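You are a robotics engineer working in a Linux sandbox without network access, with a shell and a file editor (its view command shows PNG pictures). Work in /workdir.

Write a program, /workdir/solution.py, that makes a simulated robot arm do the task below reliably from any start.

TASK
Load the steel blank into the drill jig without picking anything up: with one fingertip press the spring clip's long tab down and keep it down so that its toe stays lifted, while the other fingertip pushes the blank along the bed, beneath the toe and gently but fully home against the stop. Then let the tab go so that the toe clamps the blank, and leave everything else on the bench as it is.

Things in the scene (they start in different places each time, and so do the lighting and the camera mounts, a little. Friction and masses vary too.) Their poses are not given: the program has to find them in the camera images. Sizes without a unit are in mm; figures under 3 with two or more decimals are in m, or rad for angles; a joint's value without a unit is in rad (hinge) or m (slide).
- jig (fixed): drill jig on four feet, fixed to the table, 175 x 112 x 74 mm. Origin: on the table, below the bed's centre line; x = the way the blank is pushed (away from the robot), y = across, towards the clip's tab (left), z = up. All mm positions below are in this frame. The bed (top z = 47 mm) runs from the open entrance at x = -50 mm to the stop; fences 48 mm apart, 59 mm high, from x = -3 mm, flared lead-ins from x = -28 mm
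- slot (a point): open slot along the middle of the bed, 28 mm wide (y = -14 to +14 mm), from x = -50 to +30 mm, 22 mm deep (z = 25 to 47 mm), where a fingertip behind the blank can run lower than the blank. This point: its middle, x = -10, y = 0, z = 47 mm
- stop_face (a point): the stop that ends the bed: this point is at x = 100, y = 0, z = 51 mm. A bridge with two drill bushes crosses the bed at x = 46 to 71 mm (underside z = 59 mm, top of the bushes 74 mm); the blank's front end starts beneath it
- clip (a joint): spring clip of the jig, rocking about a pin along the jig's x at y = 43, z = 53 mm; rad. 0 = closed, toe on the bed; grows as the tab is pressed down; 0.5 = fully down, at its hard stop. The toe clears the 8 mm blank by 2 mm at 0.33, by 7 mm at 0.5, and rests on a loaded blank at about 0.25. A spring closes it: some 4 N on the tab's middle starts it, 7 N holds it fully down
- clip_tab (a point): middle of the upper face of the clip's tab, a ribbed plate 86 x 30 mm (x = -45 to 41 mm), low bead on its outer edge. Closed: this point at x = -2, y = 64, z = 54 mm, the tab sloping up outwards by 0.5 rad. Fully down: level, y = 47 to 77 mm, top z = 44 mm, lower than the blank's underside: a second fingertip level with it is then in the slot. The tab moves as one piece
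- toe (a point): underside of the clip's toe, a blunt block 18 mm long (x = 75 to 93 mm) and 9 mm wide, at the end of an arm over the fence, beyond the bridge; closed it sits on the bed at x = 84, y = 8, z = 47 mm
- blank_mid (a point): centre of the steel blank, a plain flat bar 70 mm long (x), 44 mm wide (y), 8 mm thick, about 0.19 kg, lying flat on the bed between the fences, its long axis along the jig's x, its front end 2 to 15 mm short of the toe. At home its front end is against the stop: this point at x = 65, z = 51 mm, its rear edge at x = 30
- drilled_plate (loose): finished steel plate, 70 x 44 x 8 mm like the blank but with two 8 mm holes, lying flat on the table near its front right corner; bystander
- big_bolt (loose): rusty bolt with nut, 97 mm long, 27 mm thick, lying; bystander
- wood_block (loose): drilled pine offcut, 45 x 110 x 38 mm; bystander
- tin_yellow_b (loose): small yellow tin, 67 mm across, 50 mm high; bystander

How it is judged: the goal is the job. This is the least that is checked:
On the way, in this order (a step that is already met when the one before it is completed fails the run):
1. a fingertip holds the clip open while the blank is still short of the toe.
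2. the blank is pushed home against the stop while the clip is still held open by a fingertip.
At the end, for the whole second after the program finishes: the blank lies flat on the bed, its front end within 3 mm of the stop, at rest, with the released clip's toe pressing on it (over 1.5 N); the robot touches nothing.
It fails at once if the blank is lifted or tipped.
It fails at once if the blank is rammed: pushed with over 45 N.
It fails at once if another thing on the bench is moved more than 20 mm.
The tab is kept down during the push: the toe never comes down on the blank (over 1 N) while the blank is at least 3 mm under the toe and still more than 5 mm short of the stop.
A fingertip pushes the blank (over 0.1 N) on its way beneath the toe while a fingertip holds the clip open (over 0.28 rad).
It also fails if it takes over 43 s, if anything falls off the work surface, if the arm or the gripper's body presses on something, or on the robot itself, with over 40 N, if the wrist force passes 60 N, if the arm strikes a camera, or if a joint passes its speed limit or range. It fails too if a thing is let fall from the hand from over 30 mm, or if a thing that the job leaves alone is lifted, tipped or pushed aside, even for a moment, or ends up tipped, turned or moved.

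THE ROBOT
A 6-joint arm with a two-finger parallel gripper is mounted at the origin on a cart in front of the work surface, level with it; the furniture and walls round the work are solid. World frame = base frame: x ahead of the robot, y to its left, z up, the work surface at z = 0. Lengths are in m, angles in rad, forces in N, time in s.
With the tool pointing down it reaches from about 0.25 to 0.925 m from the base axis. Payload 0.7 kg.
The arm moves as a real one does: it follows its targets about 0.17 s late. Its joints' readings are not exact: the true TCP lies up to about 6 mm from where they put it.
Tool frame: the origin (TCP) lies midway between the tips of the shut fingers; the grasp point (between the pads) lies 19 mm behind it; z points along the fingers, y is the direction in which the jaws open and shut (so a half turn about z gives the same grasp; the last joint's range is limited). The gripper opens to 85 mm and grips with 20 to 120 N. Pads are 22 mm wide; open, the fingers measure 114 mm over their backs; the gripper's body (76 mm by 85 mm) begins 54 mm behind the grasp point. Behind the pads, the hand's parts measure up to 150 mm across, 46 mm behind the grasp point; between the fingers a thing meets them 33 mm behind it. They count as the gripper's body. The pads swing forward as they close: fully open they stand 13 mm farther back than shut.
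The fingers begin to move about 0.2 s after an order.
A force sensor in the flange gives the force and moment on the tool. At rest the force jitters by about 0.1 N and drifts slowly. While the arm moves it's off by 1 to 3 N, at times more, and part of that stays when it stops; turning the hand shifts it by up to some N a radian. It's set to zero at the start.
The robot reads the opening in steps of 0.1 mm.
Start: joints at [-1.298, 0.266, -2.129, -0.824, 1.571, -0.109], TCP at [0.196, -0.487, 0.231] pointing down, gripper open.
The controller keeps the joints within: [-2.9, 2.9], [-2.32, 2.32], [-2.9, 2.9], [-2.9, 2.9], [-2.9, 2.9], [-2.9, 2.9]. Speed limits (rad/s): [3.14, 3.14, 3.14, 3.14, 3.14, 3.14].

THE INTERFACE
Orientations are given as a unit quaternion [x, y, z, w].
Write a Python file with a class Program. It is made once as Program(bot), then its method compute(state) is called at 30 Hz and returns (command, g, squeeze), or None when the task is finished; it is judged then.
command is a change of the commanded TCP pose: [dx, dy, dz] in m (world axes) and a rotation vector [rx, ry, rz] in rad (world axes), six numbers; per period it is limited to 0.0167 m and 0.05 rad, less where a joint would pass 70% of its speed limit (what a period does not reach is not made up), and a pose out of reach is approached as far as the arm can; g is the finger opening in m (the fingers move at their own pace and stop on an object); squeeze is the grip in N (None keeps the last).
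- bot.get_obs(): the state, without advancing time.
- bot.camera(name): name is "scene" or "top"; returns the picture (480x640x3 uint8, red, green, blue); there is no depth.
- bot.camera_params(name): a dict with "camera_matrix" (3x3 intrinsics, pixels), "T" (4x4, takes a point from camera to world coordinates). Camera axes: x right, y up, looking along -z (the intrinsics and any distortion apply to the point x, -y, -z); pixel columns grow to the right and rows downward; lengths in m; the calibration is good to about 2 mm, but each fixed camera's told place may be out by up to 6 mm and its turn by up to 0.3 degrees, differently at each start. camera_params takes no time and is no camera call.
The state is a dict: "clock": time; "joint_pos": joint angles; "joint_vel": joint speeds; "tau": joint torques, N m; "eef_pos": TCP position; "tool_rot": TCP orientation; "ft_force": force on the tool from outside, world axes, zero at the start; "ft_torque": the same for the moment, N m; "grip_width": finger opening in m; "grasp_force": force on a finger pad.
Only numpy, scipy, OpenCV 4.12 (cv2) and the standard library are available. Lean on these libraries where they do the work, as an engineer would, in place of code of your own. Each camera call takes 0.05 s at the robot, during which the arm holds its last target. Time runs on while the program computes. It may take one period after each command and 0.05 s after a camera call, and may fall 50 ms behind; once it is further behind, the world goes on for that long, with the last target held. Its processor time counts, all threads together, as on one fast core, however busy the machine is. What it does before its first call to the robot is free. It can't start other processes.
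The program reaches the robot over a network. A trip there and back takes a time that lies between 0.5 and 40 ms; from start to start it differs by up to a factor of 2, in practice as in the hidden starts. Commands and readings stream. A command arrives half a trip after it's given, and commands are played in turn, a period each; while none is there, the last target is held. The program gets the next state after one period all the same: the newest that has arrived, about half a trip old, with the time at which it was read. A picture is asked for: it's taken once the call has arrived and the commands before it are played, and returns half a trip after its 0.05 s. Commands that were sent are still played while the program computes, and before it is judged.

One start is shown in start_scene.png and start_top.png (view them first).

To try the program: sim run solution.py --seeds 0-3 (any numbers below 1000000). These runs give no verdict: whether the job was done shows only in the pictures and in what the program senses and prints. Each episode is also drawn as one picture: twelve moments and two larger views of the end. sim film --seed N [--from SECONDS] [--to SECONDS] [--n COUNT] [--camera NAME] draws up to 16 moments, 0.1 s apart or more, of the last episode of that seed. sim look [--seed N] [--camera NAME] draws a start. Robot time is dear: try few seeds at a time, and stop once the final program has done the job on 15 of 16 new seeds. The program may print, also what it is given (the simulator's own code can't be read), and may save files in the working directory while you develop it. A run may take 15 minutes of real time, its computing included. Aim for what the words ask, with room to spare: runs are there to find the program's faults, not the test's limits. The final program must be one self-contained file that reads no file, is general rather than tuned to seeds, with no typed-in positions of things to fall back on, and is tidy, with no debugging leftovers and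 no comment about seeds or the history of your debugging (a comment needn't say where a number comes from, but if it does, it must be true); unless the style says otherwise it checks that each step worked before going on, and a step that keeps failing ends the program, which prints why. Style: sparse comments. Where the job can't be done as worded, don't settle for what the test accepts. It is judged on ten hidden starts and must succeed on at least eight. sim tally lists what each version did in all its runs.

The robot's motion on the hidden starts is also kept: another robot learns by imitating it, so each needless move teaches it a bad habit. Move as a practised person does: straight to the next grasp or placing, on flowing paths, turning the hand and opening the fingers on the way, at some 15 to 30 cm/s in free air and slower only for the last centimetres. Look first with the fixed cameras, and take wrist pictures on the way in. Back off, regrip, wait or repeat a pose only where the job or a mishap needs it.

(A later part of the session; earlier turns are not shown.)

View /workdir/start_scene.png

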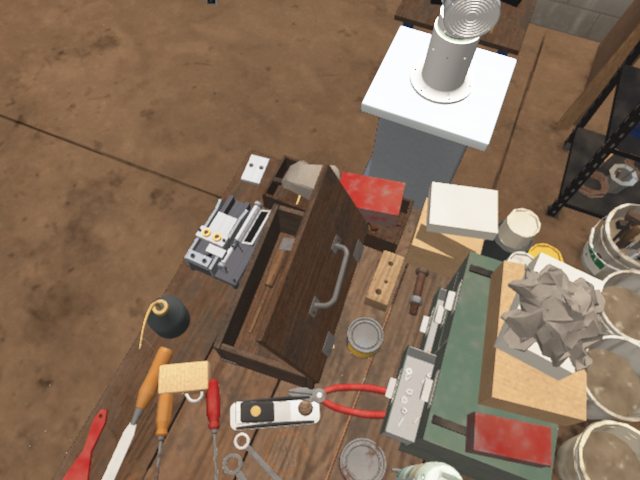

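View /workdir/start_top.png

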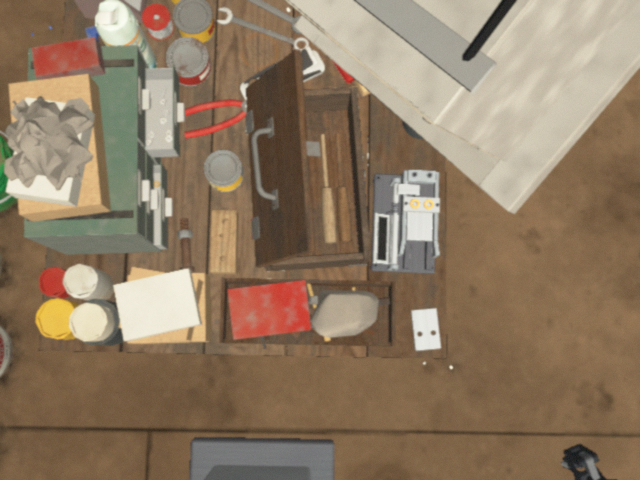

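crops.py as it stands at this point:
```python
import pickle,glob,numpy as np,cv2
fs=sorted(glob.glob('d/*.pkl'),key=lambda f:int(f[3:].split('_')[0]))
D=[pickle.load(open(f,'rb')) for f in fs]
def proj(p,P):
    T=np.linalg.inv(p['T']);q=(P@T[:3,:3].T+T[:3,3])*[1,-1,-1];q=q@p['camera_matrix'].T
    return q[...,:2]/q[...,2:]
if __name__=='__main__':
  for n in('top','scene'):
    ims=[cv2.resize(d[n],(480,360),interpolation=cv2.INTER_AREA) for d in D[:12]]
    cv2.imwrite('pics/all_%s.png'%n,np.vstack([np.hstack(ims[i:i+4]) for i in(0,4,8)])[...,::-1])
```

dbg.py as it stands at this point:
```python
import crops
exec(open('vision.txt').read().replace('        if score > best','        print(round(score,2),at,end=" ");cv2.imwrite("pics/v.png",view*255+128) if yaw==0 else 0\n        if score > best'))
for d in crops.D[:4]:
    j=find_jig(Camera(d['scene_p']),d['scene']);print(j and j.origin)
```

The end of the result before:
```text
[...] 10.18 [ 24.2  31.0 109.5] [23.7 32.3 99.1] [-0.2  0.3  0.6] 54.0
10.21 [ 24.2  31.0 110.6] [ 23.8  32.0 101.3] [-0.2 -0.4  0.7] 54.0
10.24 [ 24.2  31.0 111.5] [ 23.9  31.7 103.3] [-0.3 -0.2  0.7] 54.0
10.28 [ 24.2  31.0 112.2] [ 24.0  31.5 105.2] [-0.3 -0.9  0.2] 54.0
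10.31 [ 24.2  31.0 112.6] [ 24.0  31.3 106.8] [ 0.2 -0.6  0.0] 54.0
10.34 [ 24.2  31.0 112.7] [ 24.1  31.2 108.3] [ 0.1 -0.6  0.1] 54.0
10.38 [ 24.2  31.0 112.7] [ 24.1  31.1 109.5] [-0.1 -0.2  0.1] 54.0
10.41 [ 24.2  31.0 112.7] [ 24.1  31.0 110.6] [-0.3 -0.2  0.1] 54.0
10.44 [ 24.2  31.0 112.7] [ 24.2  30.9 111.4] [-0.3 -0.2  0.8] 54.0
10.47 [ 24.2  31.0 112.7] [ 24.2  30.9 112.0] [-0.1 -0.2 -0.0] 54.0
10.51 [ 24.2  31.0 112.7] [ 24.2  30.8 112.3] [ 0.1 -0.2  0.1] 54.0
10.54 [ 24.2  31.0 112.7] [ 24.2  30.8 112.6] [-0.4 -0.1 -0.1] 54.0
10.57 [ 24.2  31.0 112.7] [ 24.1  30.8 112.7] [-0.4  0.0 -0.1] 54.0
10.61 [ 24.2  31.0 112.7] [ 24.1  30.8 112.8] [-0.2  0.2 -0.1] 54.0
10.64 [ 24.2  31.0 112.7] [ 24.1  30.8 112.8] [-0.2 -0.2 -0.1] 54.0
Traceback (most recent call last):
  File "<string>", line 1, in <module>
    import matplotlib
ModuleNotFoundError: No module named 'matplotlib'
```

```bash
cd /workdir; sim film --seed 1 --from 3.8 --to 9.2 --n 6; sim film --seed 1 --camera foo
```

View /workdir/pics/film_15_1.png

```text
picture: /workdir/pics/part_0_1.png
refused: cameras: scene, top
```

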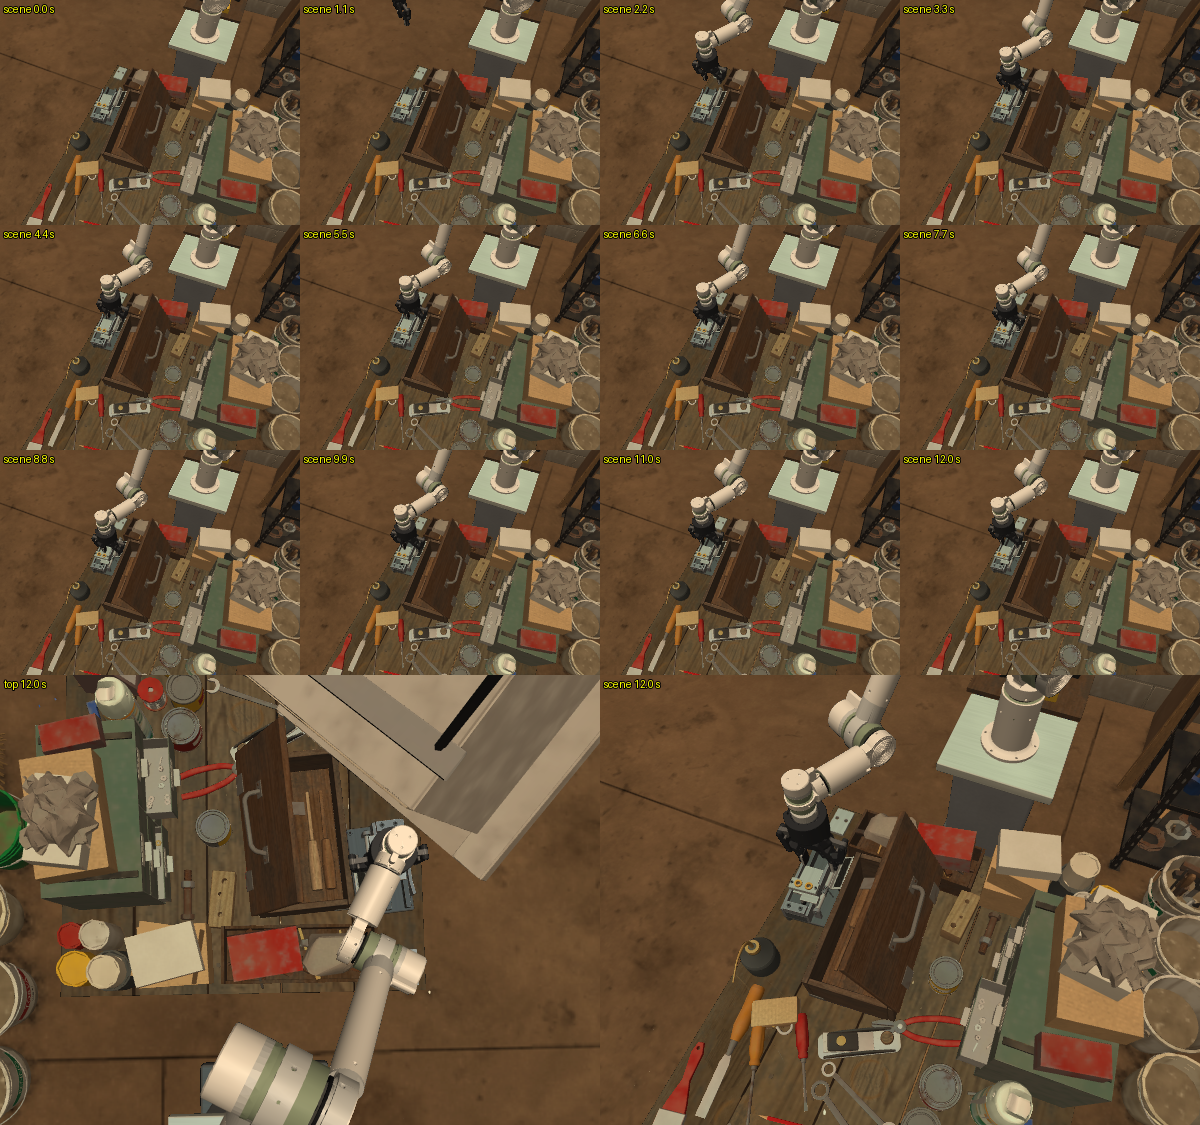

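```bash
cd /workdir; cat > tq.py <<'E'
import sys,pickle,numpy as np,cv2
d=pickle.load(open('l/%s.pkl'%sys.argv[1],'rb'));np.set_printoptions(precision=1,suppress=True,linewidth=150,floatmode='fixed')
L=d['L'];t=np.array([s['clock'] for s,_ in L]);F=np.array([s['ft_force'] for s,_ in L])@d['ax'];M=np.array([s['ft_torque'] for s,_ in L])@d['ax']*1e3
m=lambda A,a,b:A[(t>=a)&(t<=b)].mean(0)
for a,b in((4.07,4.15),(4.2,4.4),(4.4,4.7),(4.9,5.1),(5.6,5.9),(7,8.5),(9.6,10)):
    print(a,m(F,a,b)-m(F,3.6,4),m(M,a,b)-m(M,3.6,4))
cv2.imwrite('pics/z.png',np.hstack([cv2.resize(im[140:270,170:290],None,fx=5.5,fy=5.5,interpolation=2) for im,_ in d['pics']])[...,::-1])
print(cv2.imread('pics/part_0_1.png').shape)
E
python3 tq.py 99936
```

View /workdir/pics/z.png

View /workdir/pics/part_0_1.png

```text
4.07 [-0.7  0.4  3.1] [161.9 146.9  28.7]
4.2 [-1.6 -1.8 11.5] [340.3 295.5  62.9]
4.4 [-1.9 -2.2 14.7] [473.7 318.1  68.6]
4.9 [ 1.9 -5.5  9.7] [-459.4 -404.2  -58.5]
5.6 [-3.6 -1.9  2.6] [-271.0  604.4   22.6]
7 [-4.6 -2.1  5.3] [-273.1  789.4   44.9]
9.6 [ 0.0 -0.4 -0.1] [-0.7  4.0 -8.2]
(600, 1200, 3)
```

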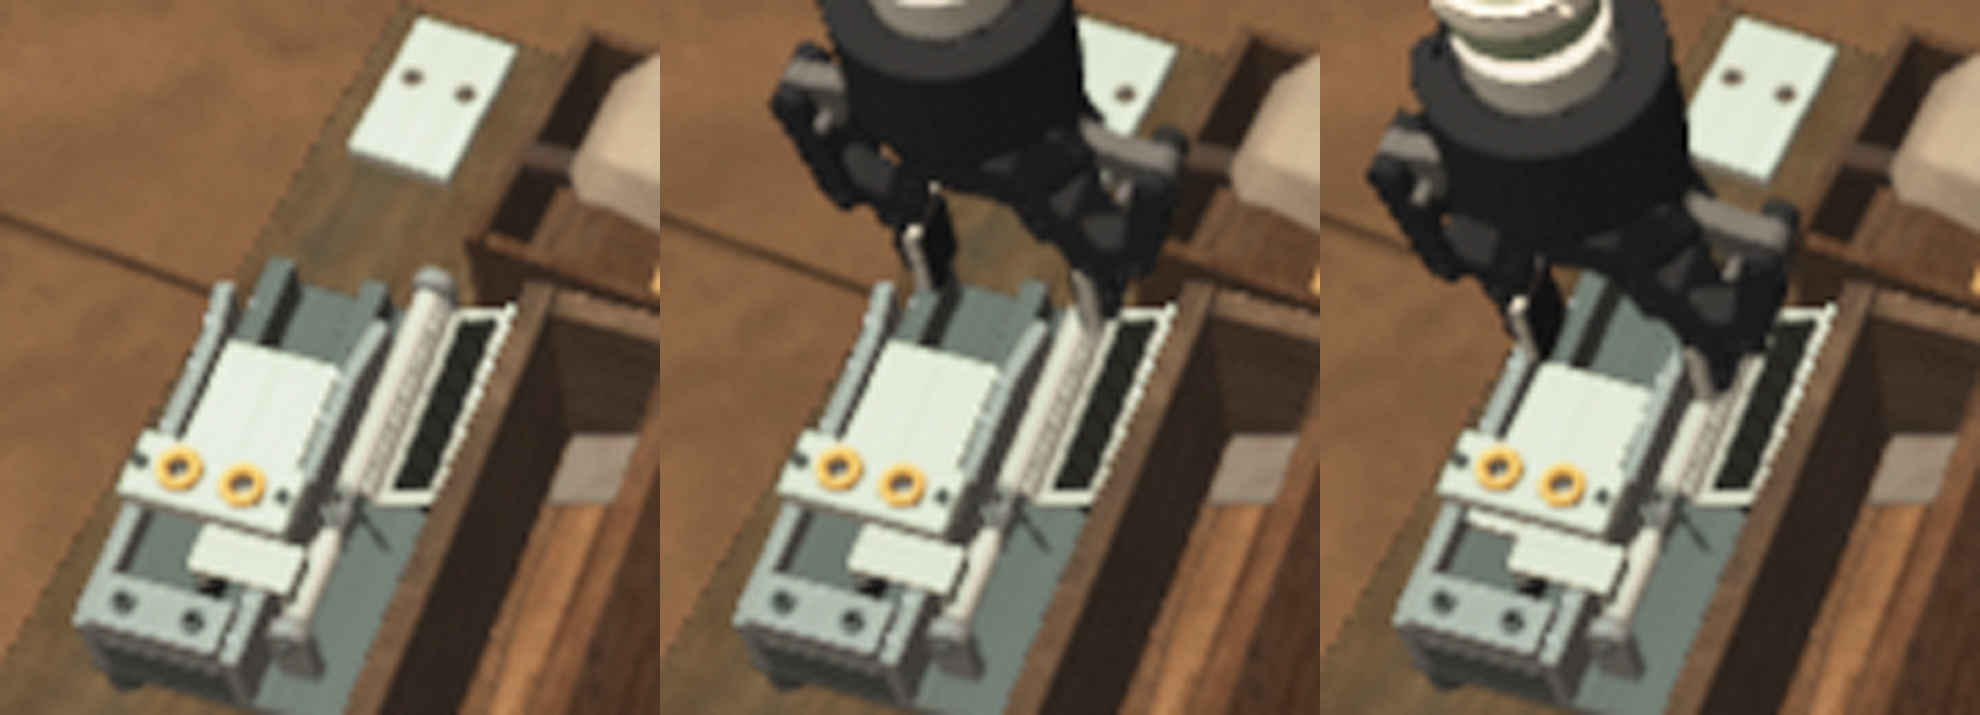

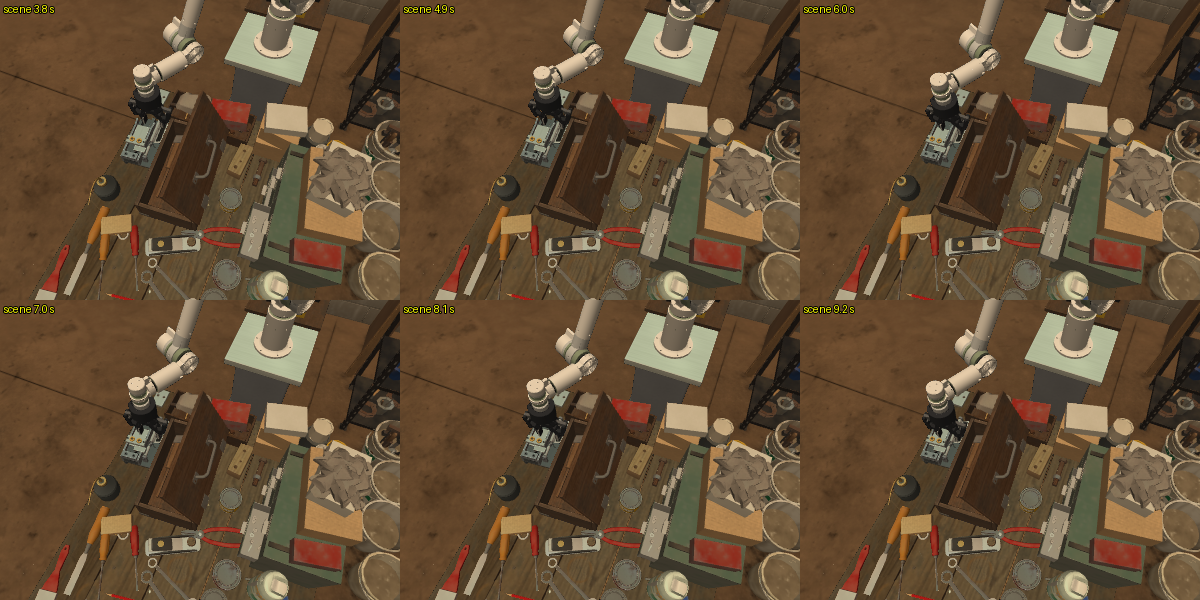

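```bash
cd /workdir; cat > rim.py <<'E'
import crops
exec(open('vision.txt').read())
import sys
Z=float(sys.argv[1]);rows=[]
for d in crops.D:
    r=[]
    for n in('top','scene'):
        c=Camera(d[n+'_p']);j=find_jig(c,d[n])
        v=c.rectify((255*(d[n]/255)**.7).astype(np.uint8),j,(-100,50,Z),(230,90),.5)
        for y in(60,80,100,120): v[(y-50)*2,::6]=(0,255,0)
        for x in(-50,0,50): v[::6,(x+100)*2]=(0,255,0)
        r.append(v)
    rows.append(np.hstack(r))
cv2.imwrite('pics/z.png',np.hstack([np.vstack(rows[:6]),np.vstack(rows[6:])])[...,::-1])
E
python3 rim.py 96
```

View /workdir/pics/z.png

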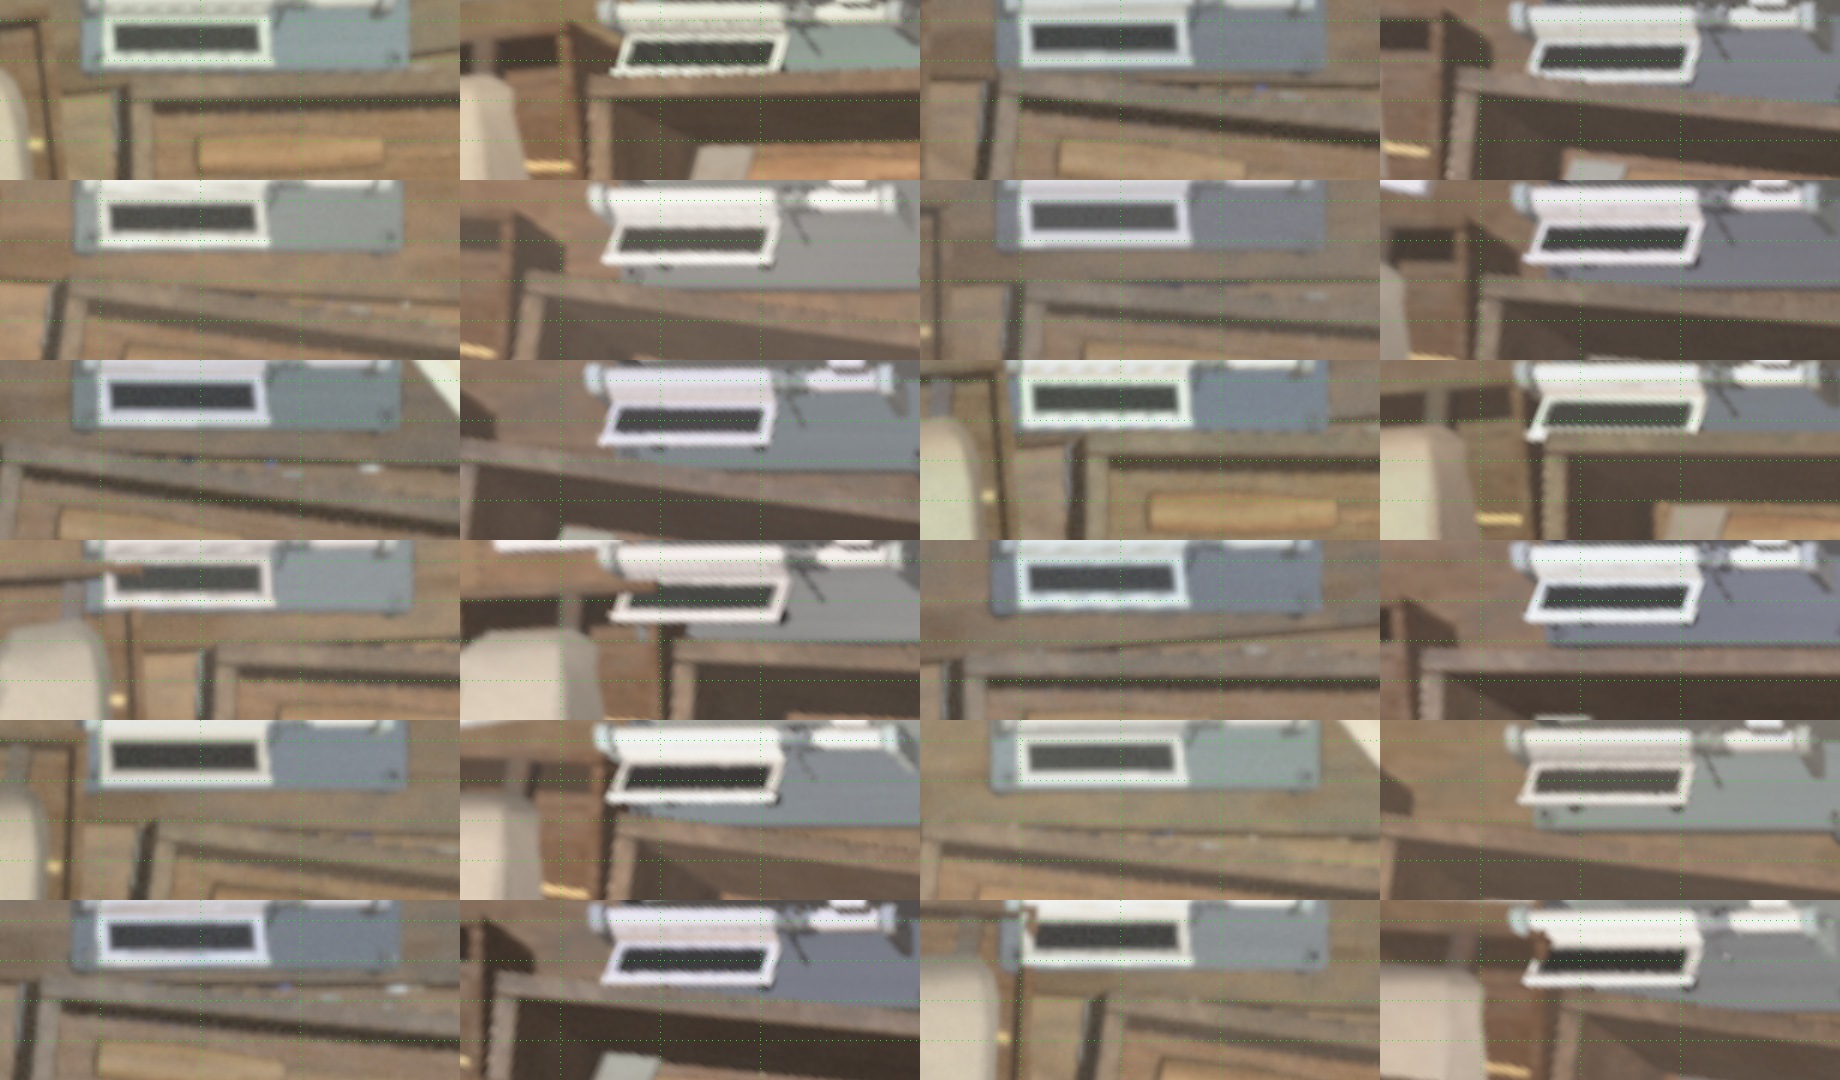

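```bash
cd /workdir; cat > z2.py <<'E'
import crops
exec(open('vision.txt').read())
rows=[]
for n in('top','scene'):
  r=[]
  for k in(3,11,4):
    d=crops.D[k];c=Camera(d[n+'_p']);j=find_jig(c,d[n]);u=c.project(j.world([-50,50,50])).astype(int)
    r.append(cv2.resize((255*(d[n]/255)**.75).astype(np.uint8)[u[1]-45:u[1]+45,u[0]-40:u[0]+40],None,fx=8,fy=8,interpolation=2))
  rows.append(np.hstack(r))
cv2.imwrite('pics/z.png',np.vstack(rows)[...,::-1])
E
python3 z2.py
```

View /workdir/pics/z.png

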